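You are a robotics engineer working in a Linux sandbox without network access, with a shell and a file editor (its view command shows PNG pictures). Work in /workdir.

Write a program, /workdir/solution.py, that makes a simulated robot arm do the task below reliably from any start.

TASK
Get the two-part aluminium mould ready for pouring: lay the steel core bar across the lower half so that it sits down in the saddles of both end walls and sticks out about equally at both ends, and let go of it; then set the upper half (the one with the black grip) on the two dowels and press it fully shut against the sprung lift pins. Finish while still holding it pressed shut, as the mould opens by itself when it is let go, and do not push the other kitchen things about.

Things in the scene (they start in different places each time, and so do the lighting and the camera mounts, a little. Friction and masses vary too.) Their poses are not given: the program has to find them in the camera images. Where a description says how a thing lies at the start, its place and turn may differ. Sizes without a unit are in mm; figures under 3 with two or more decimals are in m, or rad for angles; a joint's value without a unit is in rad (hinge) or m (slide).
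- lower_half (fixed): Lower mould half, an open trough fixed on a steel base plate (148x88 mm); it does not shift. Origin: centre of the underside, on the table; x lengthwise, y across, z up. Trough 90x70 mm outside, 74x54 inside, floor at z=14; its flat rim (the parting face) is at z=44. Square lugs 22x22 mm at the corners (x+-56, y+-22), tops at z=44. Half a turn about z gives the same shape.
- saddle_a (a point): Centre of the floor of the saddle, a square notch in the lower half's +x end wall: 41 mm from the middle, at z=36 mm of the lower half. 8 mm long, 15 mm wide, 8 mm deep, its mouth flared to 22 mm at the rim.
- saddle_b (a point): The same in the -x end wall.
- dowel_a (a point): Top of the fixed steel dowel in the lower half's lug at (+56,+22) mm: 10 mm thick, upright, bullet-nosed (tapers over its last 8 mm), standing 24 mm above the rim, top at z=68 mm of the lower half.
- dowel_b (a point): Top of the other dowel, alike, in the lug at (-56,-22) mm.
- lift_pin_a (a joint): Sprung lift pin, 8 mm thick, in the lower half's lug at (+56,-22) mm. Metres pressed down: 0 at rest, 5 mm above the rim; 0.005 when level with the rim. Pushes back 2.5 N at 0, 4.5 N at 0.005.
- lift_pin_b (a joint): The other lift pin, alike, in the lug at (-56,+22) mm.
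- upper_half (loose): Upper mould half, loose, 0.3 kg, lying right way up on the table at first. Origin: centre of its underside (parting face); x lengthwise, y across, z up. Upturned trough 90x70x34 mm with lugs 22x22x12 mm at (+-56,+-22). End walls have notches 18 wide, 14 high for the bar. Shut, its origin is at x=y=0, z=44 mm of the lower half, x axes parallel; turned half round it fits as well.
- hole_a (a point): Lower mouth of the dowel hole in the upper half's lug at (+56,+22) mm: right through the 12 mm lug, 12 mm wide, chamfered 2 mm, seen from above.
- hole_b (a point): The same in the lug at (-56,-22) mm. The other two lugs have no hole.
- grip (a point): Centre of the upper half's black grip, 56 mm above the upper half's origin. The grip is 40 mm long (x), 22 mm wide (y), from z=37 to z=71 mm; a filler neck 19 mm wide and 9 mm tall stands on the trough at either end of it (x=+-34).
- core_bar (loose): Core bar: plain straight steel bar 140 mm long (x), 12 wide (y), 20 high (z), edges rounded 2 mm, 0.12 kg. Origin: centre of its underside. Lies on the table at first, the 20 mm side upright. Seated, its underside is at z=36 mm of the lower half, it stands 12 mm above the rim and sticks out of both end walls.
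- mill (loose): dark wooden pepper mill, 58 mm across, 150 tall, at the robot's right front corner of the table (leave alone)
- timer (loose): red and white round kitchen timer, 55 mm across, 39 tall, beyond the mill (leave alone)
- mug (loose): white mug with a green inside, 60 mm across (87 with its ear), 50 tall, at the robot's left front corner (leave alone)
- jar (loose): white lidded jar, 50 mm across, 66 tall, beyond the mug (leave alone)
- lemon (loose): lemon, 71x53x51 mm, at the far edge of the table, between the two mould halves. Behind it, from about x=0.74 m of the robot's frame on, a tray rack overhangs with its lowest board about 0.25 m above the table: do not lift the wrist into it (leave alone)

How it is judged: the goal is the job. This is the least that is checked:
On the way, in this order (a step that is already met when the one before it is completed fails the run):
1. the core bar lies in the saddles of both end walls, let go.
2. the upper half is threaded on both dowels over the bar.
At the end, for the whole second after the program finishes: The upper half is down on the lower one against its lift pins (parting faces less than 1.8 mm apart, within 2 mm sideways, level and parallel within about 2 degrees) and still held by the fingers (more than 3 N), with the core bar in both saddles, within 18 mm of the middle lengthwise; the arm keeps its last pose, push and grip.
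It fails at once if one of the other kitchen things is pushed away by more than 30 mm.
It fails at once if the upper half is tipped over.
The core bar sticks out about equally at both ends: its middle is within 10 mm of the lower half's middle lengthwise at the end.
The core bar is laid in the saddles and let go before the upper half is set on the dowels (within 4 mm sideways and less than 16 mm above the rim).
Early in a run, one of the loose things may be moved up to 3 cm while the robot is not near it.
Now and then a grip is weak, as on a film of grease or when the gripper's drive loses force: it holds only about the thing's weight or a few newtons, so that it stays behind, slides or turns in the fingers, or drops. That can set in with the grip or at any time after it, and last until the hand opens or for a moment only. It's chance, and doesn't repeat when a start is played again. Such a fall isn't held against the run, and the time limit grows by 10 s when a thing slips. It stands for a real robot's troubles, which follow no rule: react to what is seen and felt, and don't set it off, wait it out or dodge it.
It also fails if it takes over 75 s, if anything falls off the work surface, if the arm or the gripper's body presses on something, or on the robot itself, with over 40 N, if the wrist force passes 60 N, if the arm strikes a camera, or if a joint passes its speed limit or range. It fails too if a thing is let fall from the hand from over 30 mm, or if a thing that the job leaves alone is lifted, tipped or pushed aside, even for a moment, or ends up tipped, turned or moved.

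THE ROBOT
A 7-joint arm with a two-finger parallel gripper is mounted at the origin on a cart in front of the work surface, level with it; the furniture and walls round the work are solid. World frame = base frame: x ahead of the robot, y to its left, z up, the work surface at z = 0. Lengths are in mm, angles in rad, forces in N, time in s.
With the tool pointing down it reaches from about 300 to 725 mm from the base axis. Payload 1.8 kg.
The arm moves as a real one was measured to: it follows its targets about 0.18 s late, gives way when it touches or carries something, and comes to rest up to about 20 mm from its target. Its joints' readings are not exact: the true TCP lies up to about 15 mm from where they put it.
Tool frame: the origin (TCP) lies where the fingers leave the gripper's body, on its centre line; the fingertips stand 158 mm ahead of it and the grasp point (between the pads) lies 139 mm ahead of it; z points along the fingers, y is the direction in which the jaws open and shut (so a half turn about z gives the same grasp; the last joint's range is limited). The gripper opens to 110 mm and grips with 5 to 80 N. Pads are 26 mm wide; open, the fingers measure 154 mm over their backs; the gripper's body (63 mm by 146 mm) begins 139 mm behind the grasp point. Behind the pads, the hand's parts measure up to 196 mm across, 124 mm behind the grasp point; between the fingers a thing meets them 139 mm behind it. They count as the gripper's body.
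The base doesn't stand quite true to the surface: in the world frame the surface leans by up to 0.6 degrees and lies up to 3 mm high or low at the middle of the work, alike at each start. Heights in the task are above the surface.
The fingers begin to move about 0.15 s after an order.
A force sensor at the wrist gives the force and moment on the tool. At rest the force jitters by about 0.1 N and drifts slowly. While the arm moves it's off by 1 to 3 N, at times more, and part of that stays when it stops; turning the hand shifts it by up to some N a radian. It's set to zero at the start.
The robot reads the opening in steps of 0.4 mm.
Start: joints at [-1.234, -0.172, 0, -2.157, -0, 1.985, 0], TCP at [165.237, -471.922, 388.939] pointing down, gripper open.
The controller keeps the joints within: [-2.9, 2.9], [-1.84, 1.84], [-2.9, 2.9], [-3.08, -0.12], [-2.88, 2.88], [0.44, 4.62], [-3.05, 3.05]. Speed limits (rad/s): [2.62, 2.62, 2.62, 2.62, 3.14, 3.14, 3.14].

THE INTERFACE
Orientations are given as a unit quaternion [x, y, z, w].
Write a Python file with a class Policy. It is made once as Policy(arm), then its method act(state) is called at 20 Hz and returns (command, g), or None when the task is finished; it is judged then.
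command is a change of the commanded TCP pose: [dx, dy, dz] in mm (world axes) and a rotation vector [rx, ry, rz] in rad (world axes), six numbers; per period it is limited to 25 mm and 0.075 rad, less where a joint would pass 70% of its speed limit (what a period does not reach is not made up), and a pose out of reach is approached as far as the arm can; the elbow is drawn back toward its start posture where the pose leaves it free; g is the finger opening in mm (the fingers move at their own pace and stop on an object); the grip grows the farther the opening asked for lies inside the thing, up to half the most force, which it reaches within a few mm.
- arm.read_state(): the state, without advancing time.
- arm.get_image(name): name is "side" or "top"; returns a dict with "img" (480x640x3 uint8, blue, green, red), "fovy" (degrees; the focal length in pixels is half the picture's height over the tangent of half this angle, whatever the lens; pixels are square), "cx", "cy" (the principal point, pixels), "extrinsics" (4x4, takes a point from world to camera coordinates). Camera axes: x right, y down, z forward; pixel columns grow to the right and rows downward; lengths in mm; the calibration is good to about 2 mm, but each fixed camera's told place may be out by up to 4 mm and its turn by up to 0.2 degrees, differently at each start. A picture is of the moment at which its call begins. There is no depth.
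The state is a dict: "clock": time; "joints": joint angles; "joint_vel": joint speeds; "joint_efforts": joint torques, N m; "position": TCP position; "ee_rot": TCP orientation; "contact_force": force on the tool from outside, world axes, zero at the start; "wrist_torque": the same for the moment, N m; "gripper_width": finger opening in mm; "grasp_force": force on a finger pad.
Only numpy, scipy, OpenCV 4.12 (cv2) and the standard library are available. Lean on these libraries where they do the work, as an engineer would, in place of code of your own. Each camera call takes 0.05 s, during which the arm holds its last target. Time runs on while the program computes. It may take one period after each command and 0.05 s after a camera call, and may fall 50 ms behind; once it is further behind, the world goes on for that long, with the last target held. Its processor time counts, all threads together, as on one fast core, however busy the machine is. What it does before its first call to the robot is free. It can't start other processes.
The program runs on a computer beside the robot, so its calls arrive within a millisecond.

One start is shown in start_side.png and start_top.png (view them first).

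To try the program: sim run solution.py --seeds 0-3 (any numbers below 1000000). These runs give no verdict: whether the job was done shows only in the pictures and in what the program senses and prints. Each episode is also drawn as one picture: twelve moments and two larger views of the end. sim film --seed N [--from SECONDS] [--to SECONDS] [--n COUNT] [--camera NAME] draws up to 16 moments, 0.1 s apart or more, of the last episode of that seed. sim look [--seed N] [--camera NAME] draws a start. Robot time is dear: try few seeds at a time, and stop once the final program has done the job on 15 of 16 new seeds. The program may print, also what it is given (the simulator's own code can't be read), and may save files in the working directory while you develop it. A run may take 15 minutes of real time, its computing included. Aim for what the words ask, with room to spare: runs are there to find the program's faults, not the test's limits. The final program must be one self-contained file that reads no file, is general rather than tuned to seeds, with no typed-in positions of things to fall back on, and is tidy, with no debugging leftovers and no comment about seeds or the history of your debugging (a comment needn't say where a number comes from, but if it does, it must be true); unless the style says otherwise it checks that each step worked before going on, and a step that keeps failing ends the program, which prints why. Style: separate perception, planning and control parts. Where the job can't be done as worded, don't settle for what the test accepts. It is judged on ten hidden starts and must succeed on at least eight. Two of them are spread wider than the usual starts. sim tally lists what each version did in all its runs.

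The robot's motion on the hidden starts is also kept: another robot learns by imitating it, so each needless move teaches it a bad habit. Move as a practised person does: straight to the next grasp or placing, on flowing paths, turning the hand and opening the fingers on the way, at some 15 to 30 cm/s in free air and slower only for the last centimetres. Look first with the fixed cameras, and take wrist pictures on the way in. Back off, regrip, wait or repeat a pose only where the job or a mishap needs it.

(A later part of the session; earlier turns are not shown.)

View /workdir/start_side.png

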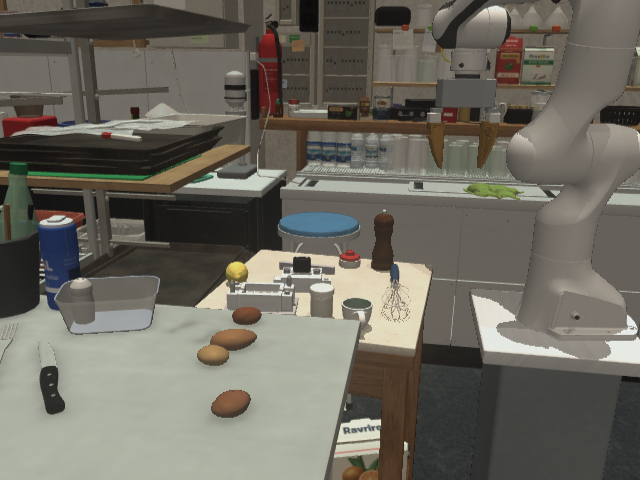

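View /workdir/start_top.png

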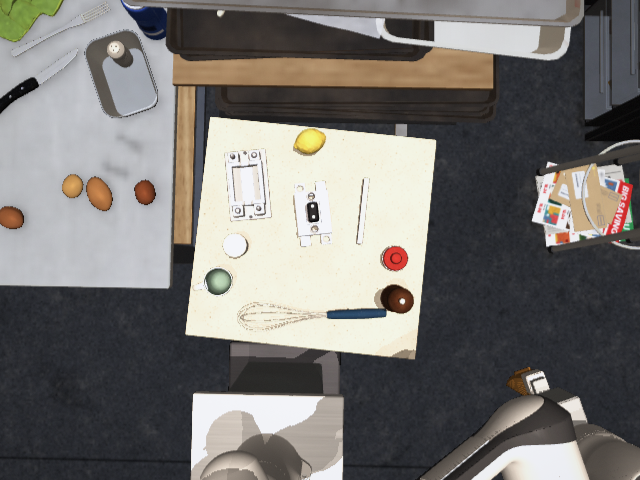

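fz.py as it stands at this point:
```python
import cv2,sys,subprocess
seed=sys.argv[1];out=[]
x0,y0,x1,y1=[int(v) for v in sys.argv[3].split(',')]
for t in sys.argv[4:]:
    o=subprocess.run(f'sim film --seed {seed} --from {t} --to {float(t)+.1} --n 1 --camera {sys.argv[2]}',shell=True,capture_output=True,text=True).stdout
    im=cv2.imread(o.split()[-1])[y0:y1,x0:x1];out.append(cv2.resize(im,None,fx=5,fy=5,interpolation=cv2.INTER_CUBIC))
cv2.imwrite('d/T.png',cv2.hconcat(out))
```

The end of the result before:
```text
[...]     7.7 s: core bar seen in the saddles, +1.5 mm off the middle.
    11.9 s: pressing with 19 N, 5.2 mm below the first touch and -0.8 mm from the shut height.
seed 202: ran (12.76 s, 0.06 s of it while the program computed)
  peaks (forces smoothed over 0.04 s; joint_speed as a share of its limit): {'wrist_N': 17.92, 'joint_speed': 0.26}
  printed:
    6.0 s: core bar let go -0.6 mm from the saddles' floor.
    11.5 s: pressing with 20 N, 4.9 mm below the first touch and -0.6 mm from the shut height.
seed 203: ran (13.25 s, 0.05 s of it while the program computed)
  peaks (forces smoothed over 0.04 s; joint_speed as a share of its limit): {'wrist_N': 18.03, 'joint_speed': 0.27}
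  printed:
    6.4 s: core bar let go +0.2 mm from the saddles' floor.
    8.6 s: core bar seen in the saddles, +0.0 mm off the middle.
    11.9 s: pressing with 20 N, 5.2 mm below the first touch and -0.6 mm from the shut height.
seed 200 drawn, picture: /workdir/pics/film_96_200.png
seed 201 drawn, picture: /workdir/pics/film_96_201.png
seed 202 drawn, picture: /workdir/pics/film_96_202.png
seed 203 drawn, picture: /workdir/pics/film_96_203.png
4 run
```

```bash
cd /workdir && cat > ends.py <<'E'
import cv2,sys,glob,numpy as np
A=[]
for s in sys.argv[1:]:
    f=max(glob.glob(f'pics/film_*_{s}.png'),key=lambda f:int(f.split('_')[1]));im=cv2.imread(f)
    t0=None
    a=cv2.resize(im[675+100:675+370,170:440],None,fx=1.6,fy=1.6,interpolation=cv2.INTER_CUBIC);b=cv2.resize(im[675+170:675+320,790:1030],(432,270),interpolation=cv2.INTER_CUBIC)
    cv2.putText(a,s,(5,25),0,.8,(0,255,255),2);A.append(np.vstack([a,b]))
cv2.imwrite('d/T.png',np.vstack([np.hstack(A[i:i+4]) for i in range(0,len(A),4)]))
E
sim run solution.py --seeds 204-207 | grep -v drawn; python3 ends.py 200 201 202 203 204 205 206 207
```

View /workdir/d/T.png

```text
seed 204: ran (13.51 s, 0.06 s of it while the program computed)
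  peaks (forces smoothed over 0.04 s; joint_speed as a share of its limit): {'wrist_N': 19.44, 'joint_speed': 0.27}
  printed:
    6.0 s: core bar let go +0.1 mm from the saddles' floor.
    7.9 s: core bar seen in the saddles, -0.0 mm off the middle.
    12.2 s: pressing with 21 N, 5.1 mm below the first touch and -0.7 mm from the shut height.
seed 205: ran (13.4 s, 0.05 s of it while the program computed)
  peaks (forces smoothed over 0.04 s; joint_speed as a share of its limit): {'wrist_N': 19.86, 'joint_speed': 0.37}
  printed:
    6.0 s: core bar let go -0.0 mm from the saddles' floor.
    7.5 s: core bar seen in the saddles, +1.5 mm off the middle.
    12.1 s: pressing with 21 N, 5.2 mm below the first touch and -0.7 mm from the shut height.
seed 206: ran (13.46 s, 0.06 s of it while the program computed)
  peaks (forces smoothed over 0.04 s; joint_speed as a share of its limit): {'wrist_N': 19.15, 'joint_speed': 0.28}
  printed:
    5.9 s: core bar let go +0.1 mm from the saddles' floor.
    7.9 s: core bar seen in the saddles, +3.0 mm off the middle.
    12.2 s: pressing with 21 N, 5.2 mm below the first touch and -0.7 mm from the shut height.
seed 207: ran (13.8 s, 0.05 s of it while the program computed)
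  peaks (forces smoothed over 0.04 s; joint_speed as a share of its limit): {'wrist_N': 17.51, 'joint_speed': 0.25}
  printed:
    4.5 s: the core bar has slipped in the fingers.
    6.8 s: core bar let go -2.9 mm from the saddles' floor.
    8.4 s: core bar seen in the saddles, +3.0 mm off the middle.
    12.5 s: pressing with 19 N, 5.2 mm below the first touch and -0.8 mm from the shut height.
4 run
```

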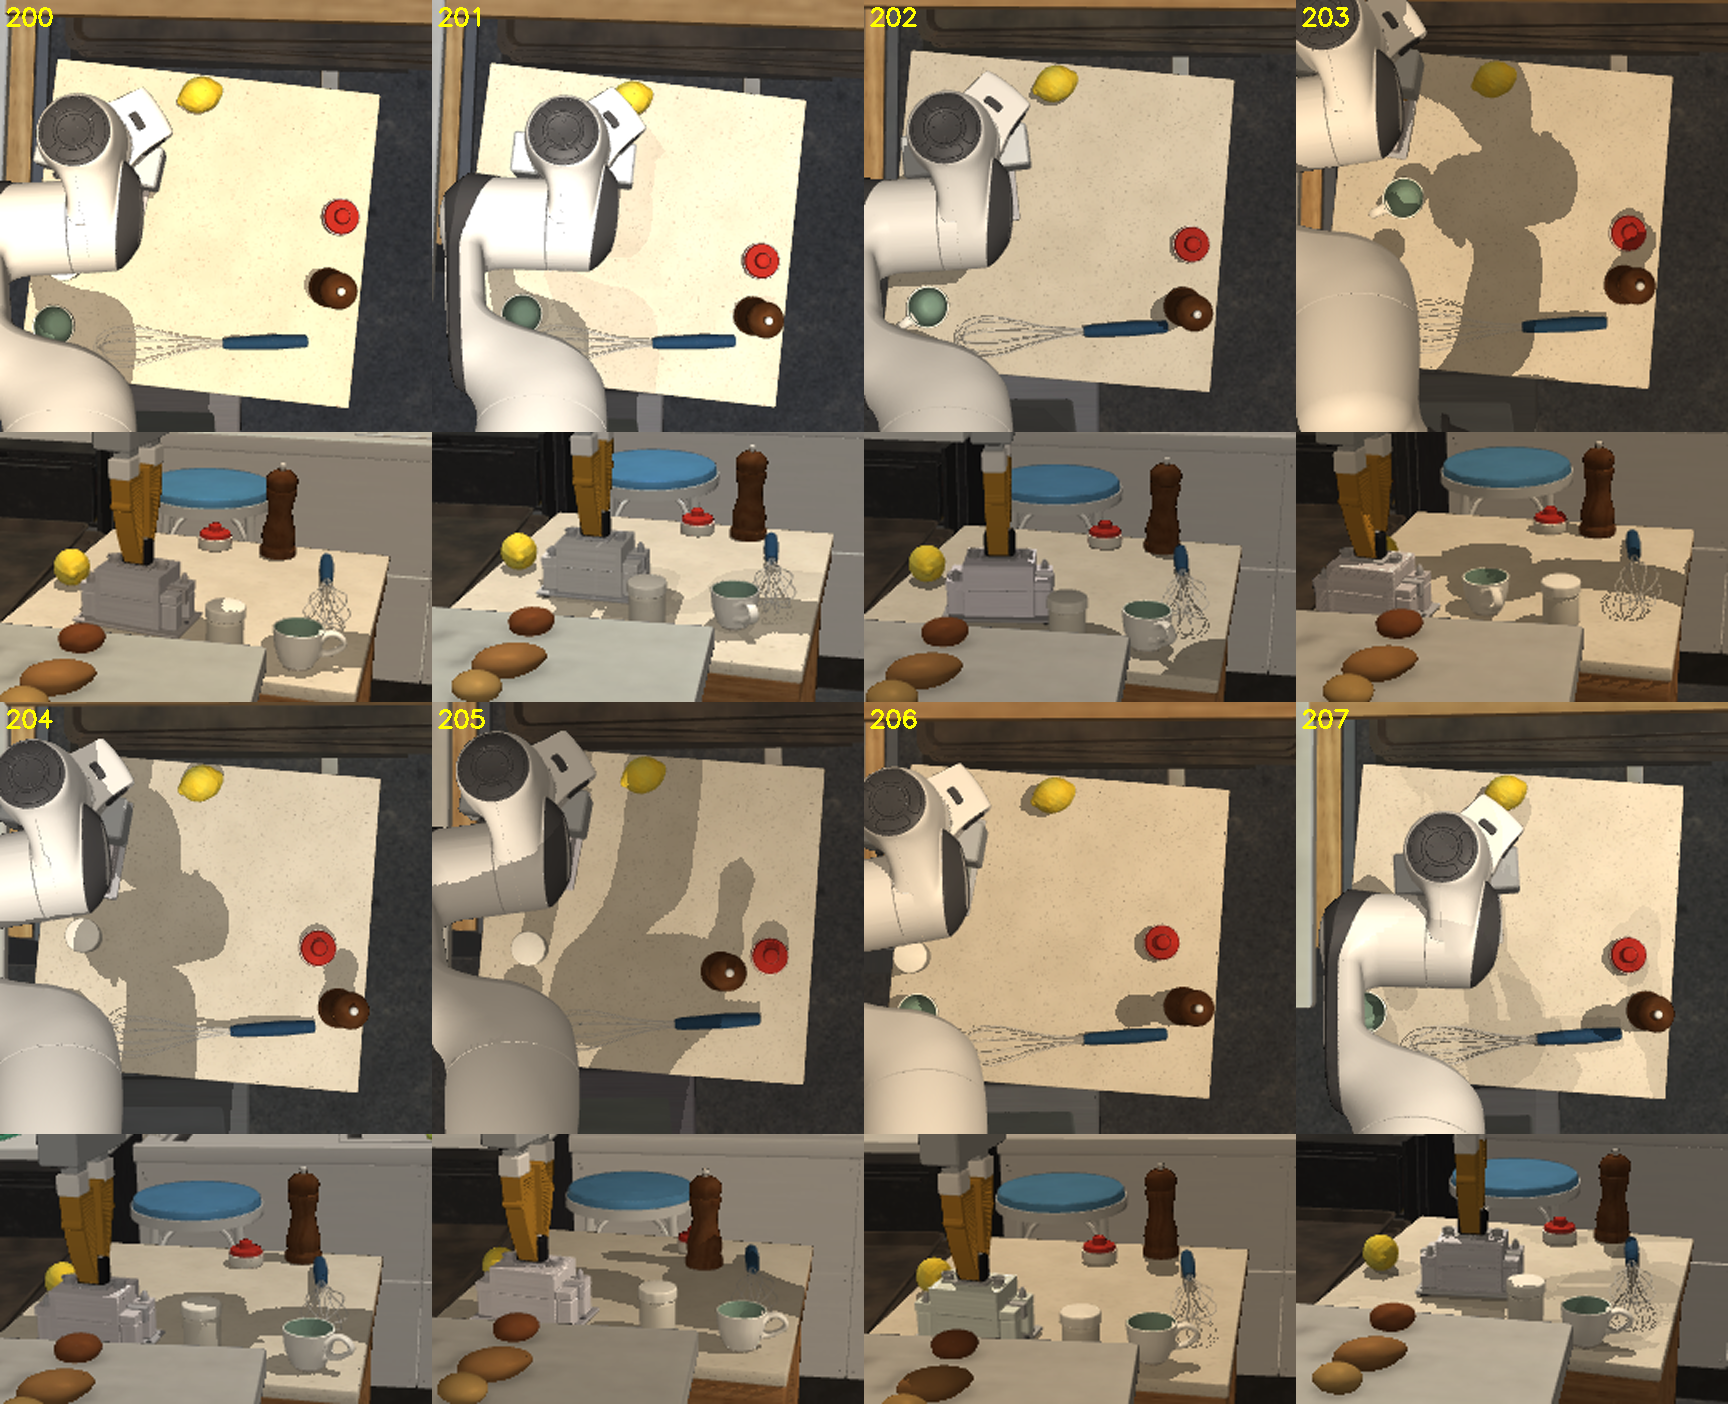

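```bash
cd /workdir && python3 fz.py 207 side 230,215,320,290 4.0 4.3 4.6 5.0 && cp d/T.png d/S.png && python3 fz.py 207 side 230,215,320,290 5.6 6.2 6.5 6.8 && python3 -c "
import cv2;cv2.imwrite('d/T.png',cv2.vconcat([cv2.imread('d/S.png'),cv2.imread('d/T.png')]))"; sim tally | tail -12
```

View /workdir/d/T.png

```text
version 16, f_h.py: 1 runs, on seeds 0; peak wrist force 6 N, highest fall 23 mm, largest shift of a thing to be left alone 0 mm
version 17, f_i.py: 1 runs, on seeds 0; peak wrist force 6 N, highest fall 0 mm, largest shift of a thing to be left alone 0 mm
version 18, f_j.py: 1 runs, on seeds 0; peak wrist force 18 N, highest fall 12 mm, largest shift of a thing to be left alone 0 mm
version 19, f_k.py: 1 runs, on seeds 0; peak wrist force 18 N, highest fall 0 mm, largest shift of a thing to be left alone 0 mm
version 20, f_k.py: 1 runs, on seeds 0; peak wrist force 19 N, highest fall 0 mm, largest shift of a thing to be left alone 0 mm
version 21, f_i.py: 1 runs, on seeds 0; peak wrist force 18 N, highest fall 0 mm, largest shift of a thing to be left alone 0 mm
version 22, f_l.py: 1 runs, on seeds 3; peak wrist force 16 N, highest fall 0 mm, largest shift of a thing to be left alone 0 mm
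version 23, f_l.py: 1 runs, on seeds 3; peak wrist force 16 N, highest fall 0 mm, largest shift of a thing to be left alone 0 mm
version 24, dev.py: 4 runs, on seeds 20-23; peak wrist force 19 N, highest fall 0 mm, largest shift of a thing to be left alone 0 mm
version 25, pic.py: 32 runs, on seeds 100-131; peak wrist force 0 N, highest fall 0 mm, largest shift of a thing to be left alone 0 mm
version 26, dev.py: 4 runs, on seeds 20,106,111,117; peak wrist force 20 N, highest fall 0 mm, largest shift of a thing to be left alone 0 mm
version 27, solution.py as it stands: 8 runs, on seeds 200-207; peak wrist force 20 N, highest fall 0 mm, largest shift of a thing to be left alone 0 mm
```

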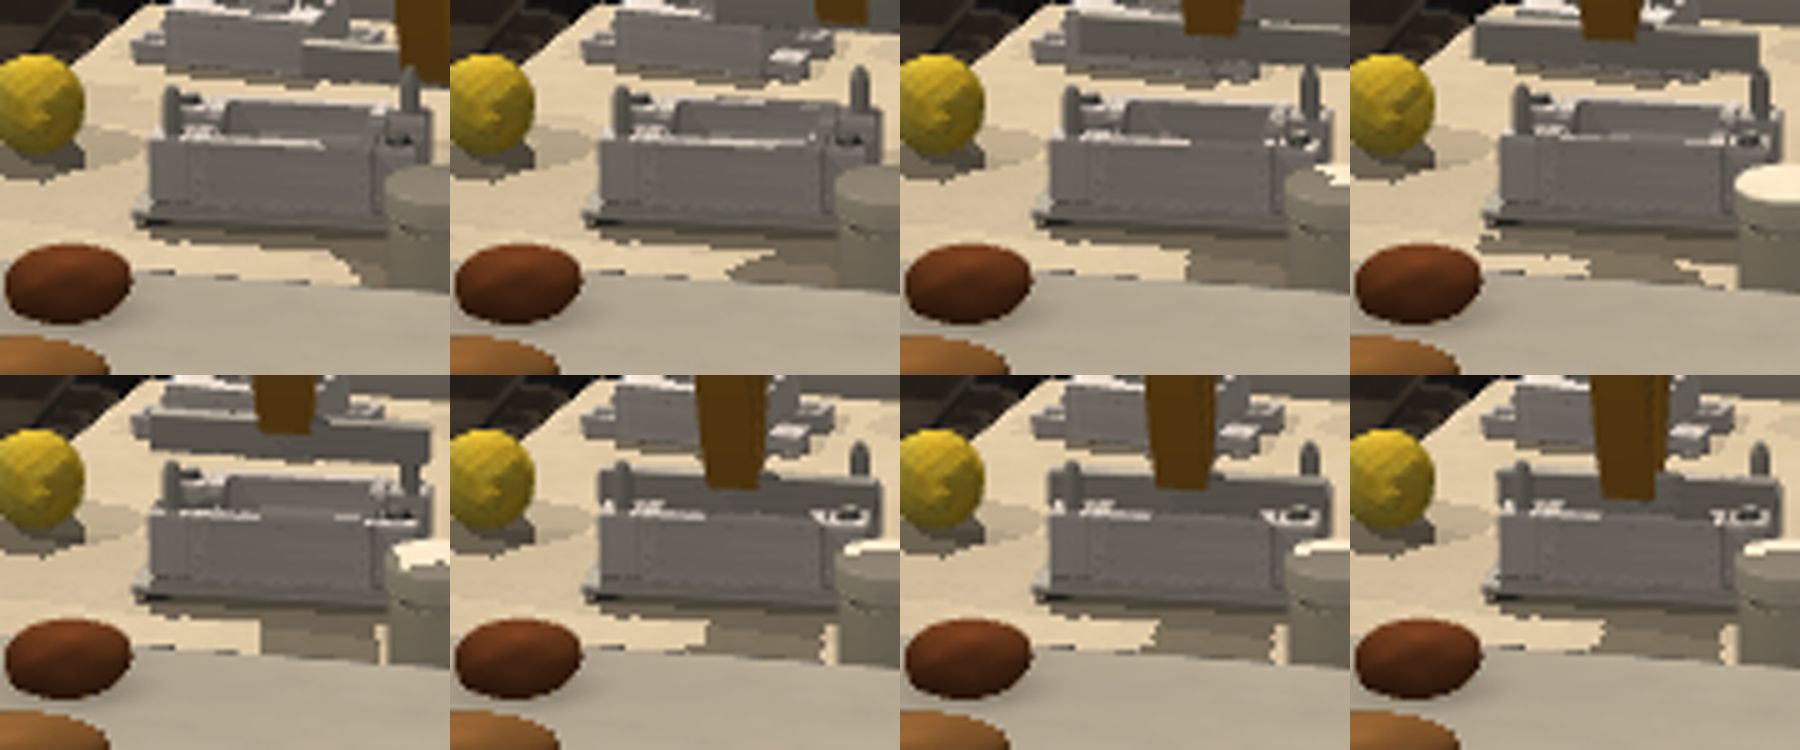

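```bash
cd /workdir && sim run solution.py --seeds 208-211 | grep -v drawn; sim run solution.py --seeds 212-215 | grep -v drawn; python3 ends.py 208 209 210 211 212 213 214 215; sim tally | tail -1
```

View /workdir/d/T.png

```text
seed 208: ran (13.35 s, 0.05 s of it while the program computed)
  peaks (forces smoothed over 0.04 s; joint_speed as a share of its limit): {'wrist_N': 17.55, 'joint_speed': 0.28}
  printed:
    5.8 s: core bar let go -0.1 mm from the saddles' floor.
    7.3 s: core bar seen in the saddles, +1.5 mm off the middle.
    12.1 s: pressing with 20 N, 5.2 mm below the first touch and -0.8 mm from the shut height.
seed 209: ran (14.4 s, 0.05 s of it while the program computed)
  peaks (forces smoothed over 0.04 s; joint_speed as a share of its limit): {'wrist_N': 18.43, 'joint_speed': 0.25}
  printed:
    6.5 s: core bar let go +0.1 mm from the saddles' floor.
    7.7 s: core bar seen in the saddles, +1.5 mm off the middle.
    13.1 s: pressing with 20 N, 5.2 mm below the first touch and -0.6 mm from the shut height.
seed 210: ran (14.2 s, 0.05 s of it while the program computed)
  peaks (forces smoothed over 0.04 s; joint_speed as a share of its limit): {'wrist_N': 17.52, 'joint_speed': 0.31}
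  printed:
    7.2 s: core bar let go -0.1 mm from the saddles' floor.
    8.5 s: core bar seen in the saddles, -0.0 mm off the middle.
    12.9 s: pressing with 20 N, 5.0 mm below the first touch and -0.6 mm from the shut height.
seed 211: ran (13.25 s, 0.05 s of it while the program computed)
  peaks (forces smoothed over 0.04 s; joint_speed as a share of its limit): {'wrist_N': 17.28, 'joint_speed': 0.27}
  printed:
    6.3 s: core bar let go +0.1 mm from the saddles' floor.
    8.6 s: core bar seen in the saddles, +3.0 mm off the middle.
    11.9 s: pressing with 20 N, 5.2 mm below the first touch and -0.7 mm from the shut height.
4 run
seed 212: ran (12.6 s, 0.05 s of it while the program computed)
  peaks (forces smoothed over 0.04 s; joint_speed as a share of its limit): {'wrist_N': 15.86, 'joint_speed': 0.36}
  printed:
    5.8 s: core bar let go -0.1 mm from the saddles' floor.
    7.2 s: core bar seen in the saddles, +1.5 mm off the middle.
    11.3 s: pressing with 19 N, 5.2 mm below the first touch and -0.7 mm from the shut height.
seed 213: ran (14.25 s, 0.05 s of it while the program computed)
  peaks (forces smoothed over 0.04 s; joint_speed as a share of its limit): {'wrist_N': 17.17, 'joint_speed': 0.33}
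  printed:
    6.8 s: core bar let go +0.0 mm from the saddles' floor.
    8.3 s: core bar seen in the saddles, +3.0 mm off the middle.
    12.9 s: pressing with 19 N, 5.1 mm below the first touch and -0.6 mm from the shut height.
seed 214: ran (12.9 s)
  peaks (forces smoothed over 0.04 s; joint_speed as a share of its limit): {'wrist_N': 19.91, 'joint_speed': 0.34}
  printed:
    5.6 s: core bar let go -0.0 mm from the saddles' floor.
    7.1 s: core bar seen in the saddles, +0.0 mm off the middle.
    11.6 s: pressing with 21 N, 5.2 mm below the first touch and -0.8 mm from the shut height.
seed 215: ran (14.0 s)
  peaks (forces smoothed over 0.04 s; joint_speed as a share of its limit): {'wrist_N': 19.85, 'joint_speed': 0.19}
  printed:
    6.1 s: core bar let go -0.0 mm from the saddles' floor.
    7.6 s: core bar seen in the saddles, -0.0 mm off the middle.
    12.7 s: pressing with 21 N, 5.1 mm below the first touch and -0.8 mm from the shut height.
4 run
version 27, solution.py as it stands: 16 runs, on seeds 200-215; peak wrist force 20 N, highest fall 0 mm, largest shift of a thing to be left alone 0 mm
```

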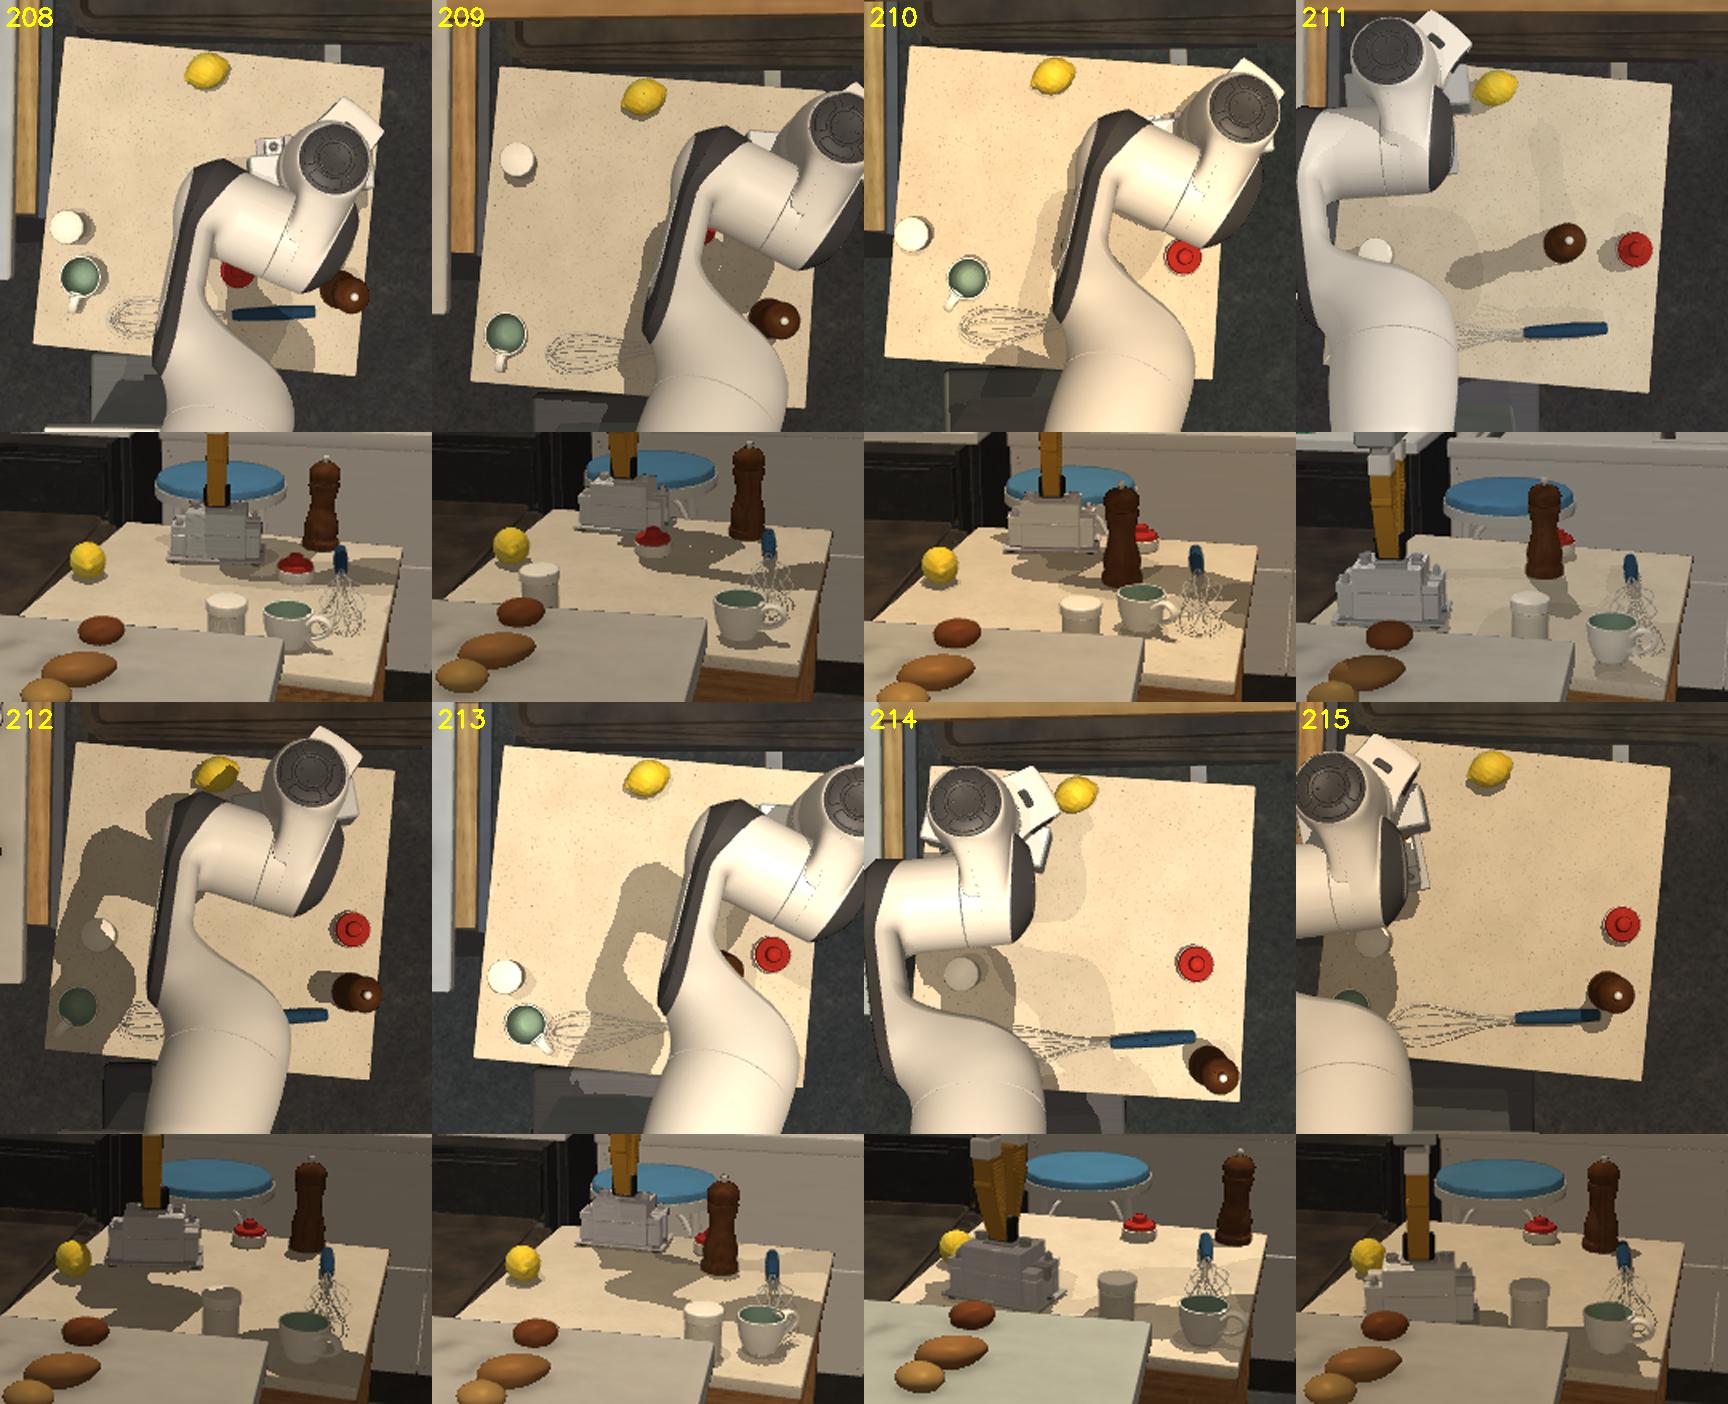

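```bash
cd /workdir && grep -n -i "seed\|debug\|open(\|pickle\|TODO" solution.py; grep -n "^import\|^from" solution.py; wc -l solution.py; sim tally | cut -c1-190 | head -16; sim tally | tail -1
```

```text
8:from collections import deque
9:from dataclasses import dataclass
11:import cv2
12:import numpy as np
13:from scipy.ndimage import map_coordinates
14:from scipy.spatial.transform import Rotation
1333 solution.py
versions 1-15: 44 runs
version 16, f_h.py: 1 runs, on seeds 0; peak wrist force 6 N, highest fall 23 mm, largest shift of a thing to be left alone 0 mm
version 17, f_i.py: 1 runs, on seeds 0; peak wrist force 6 N, highest fall 0 mm, largest shift of a thing to be left alone 0 mm
version 18, f_j.py: 1 runs, on seeds 0; peak wrist force 18 N, highest fall 12 mm, largest shift of a thing to be left alone 0 mm
version 19, f_k.py: 1 runs, on seeds 0; peak wrist force 18 N, highest fall 0 mm, largest shift of a thing to be left alone 0 mm
version 20, f_k.py: 1 runs, on seeds 0; peak wrist force 19 N, highest fall 0 mm, largest shift of a thing to be left alone 0 mm
version 21, f_i.py: 1 runs, on seeds 0; peak wrist force 18 N, highest fall 0 mm, largest shift of a thing to be left alone 0 mm
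version 22, f_l.py: 1 runs, on seeds 3; peak wrist force 16 N, highest fall 0 mm, largest shift of a thing to be left alone 0 mm
version 23, f_l.py: 1 runs, on seeds 3; peak wrist force 16 N, highest fall 0 mm, largest shift of a thing to be left alone 0 mm
version 24, dev.py: 4 runs, on seeds 20-23; peak wrist force 19 N, highest fall 0 mm, largest shift of a thing to be left alone 0 mm
version 25, pic.py: 32 runs, on seeds 100-131; peak wrist force 0 N, highest fall 0 mm, largest shift of a thing to be left alone 0 mm
version 26, dev.py: 4 runs, on seeds 20,106,111,117; peak wrist force 20 N, highest fall 0 mm, largest shift of a thing to be left alone 0 mm
version 27, solution.py as it stands: 16 runs, on seeds 200-215; peak wrist force 20 N, highest fall 0 mm, largest shift of a thing to be left alone 0 mm
version 27, solution.py as it stands: 16 runs, on seeds 200-215; peak wrist force 20 N, highest fall 0 mm, largest shift of a thing to be left alone 0 mm
```

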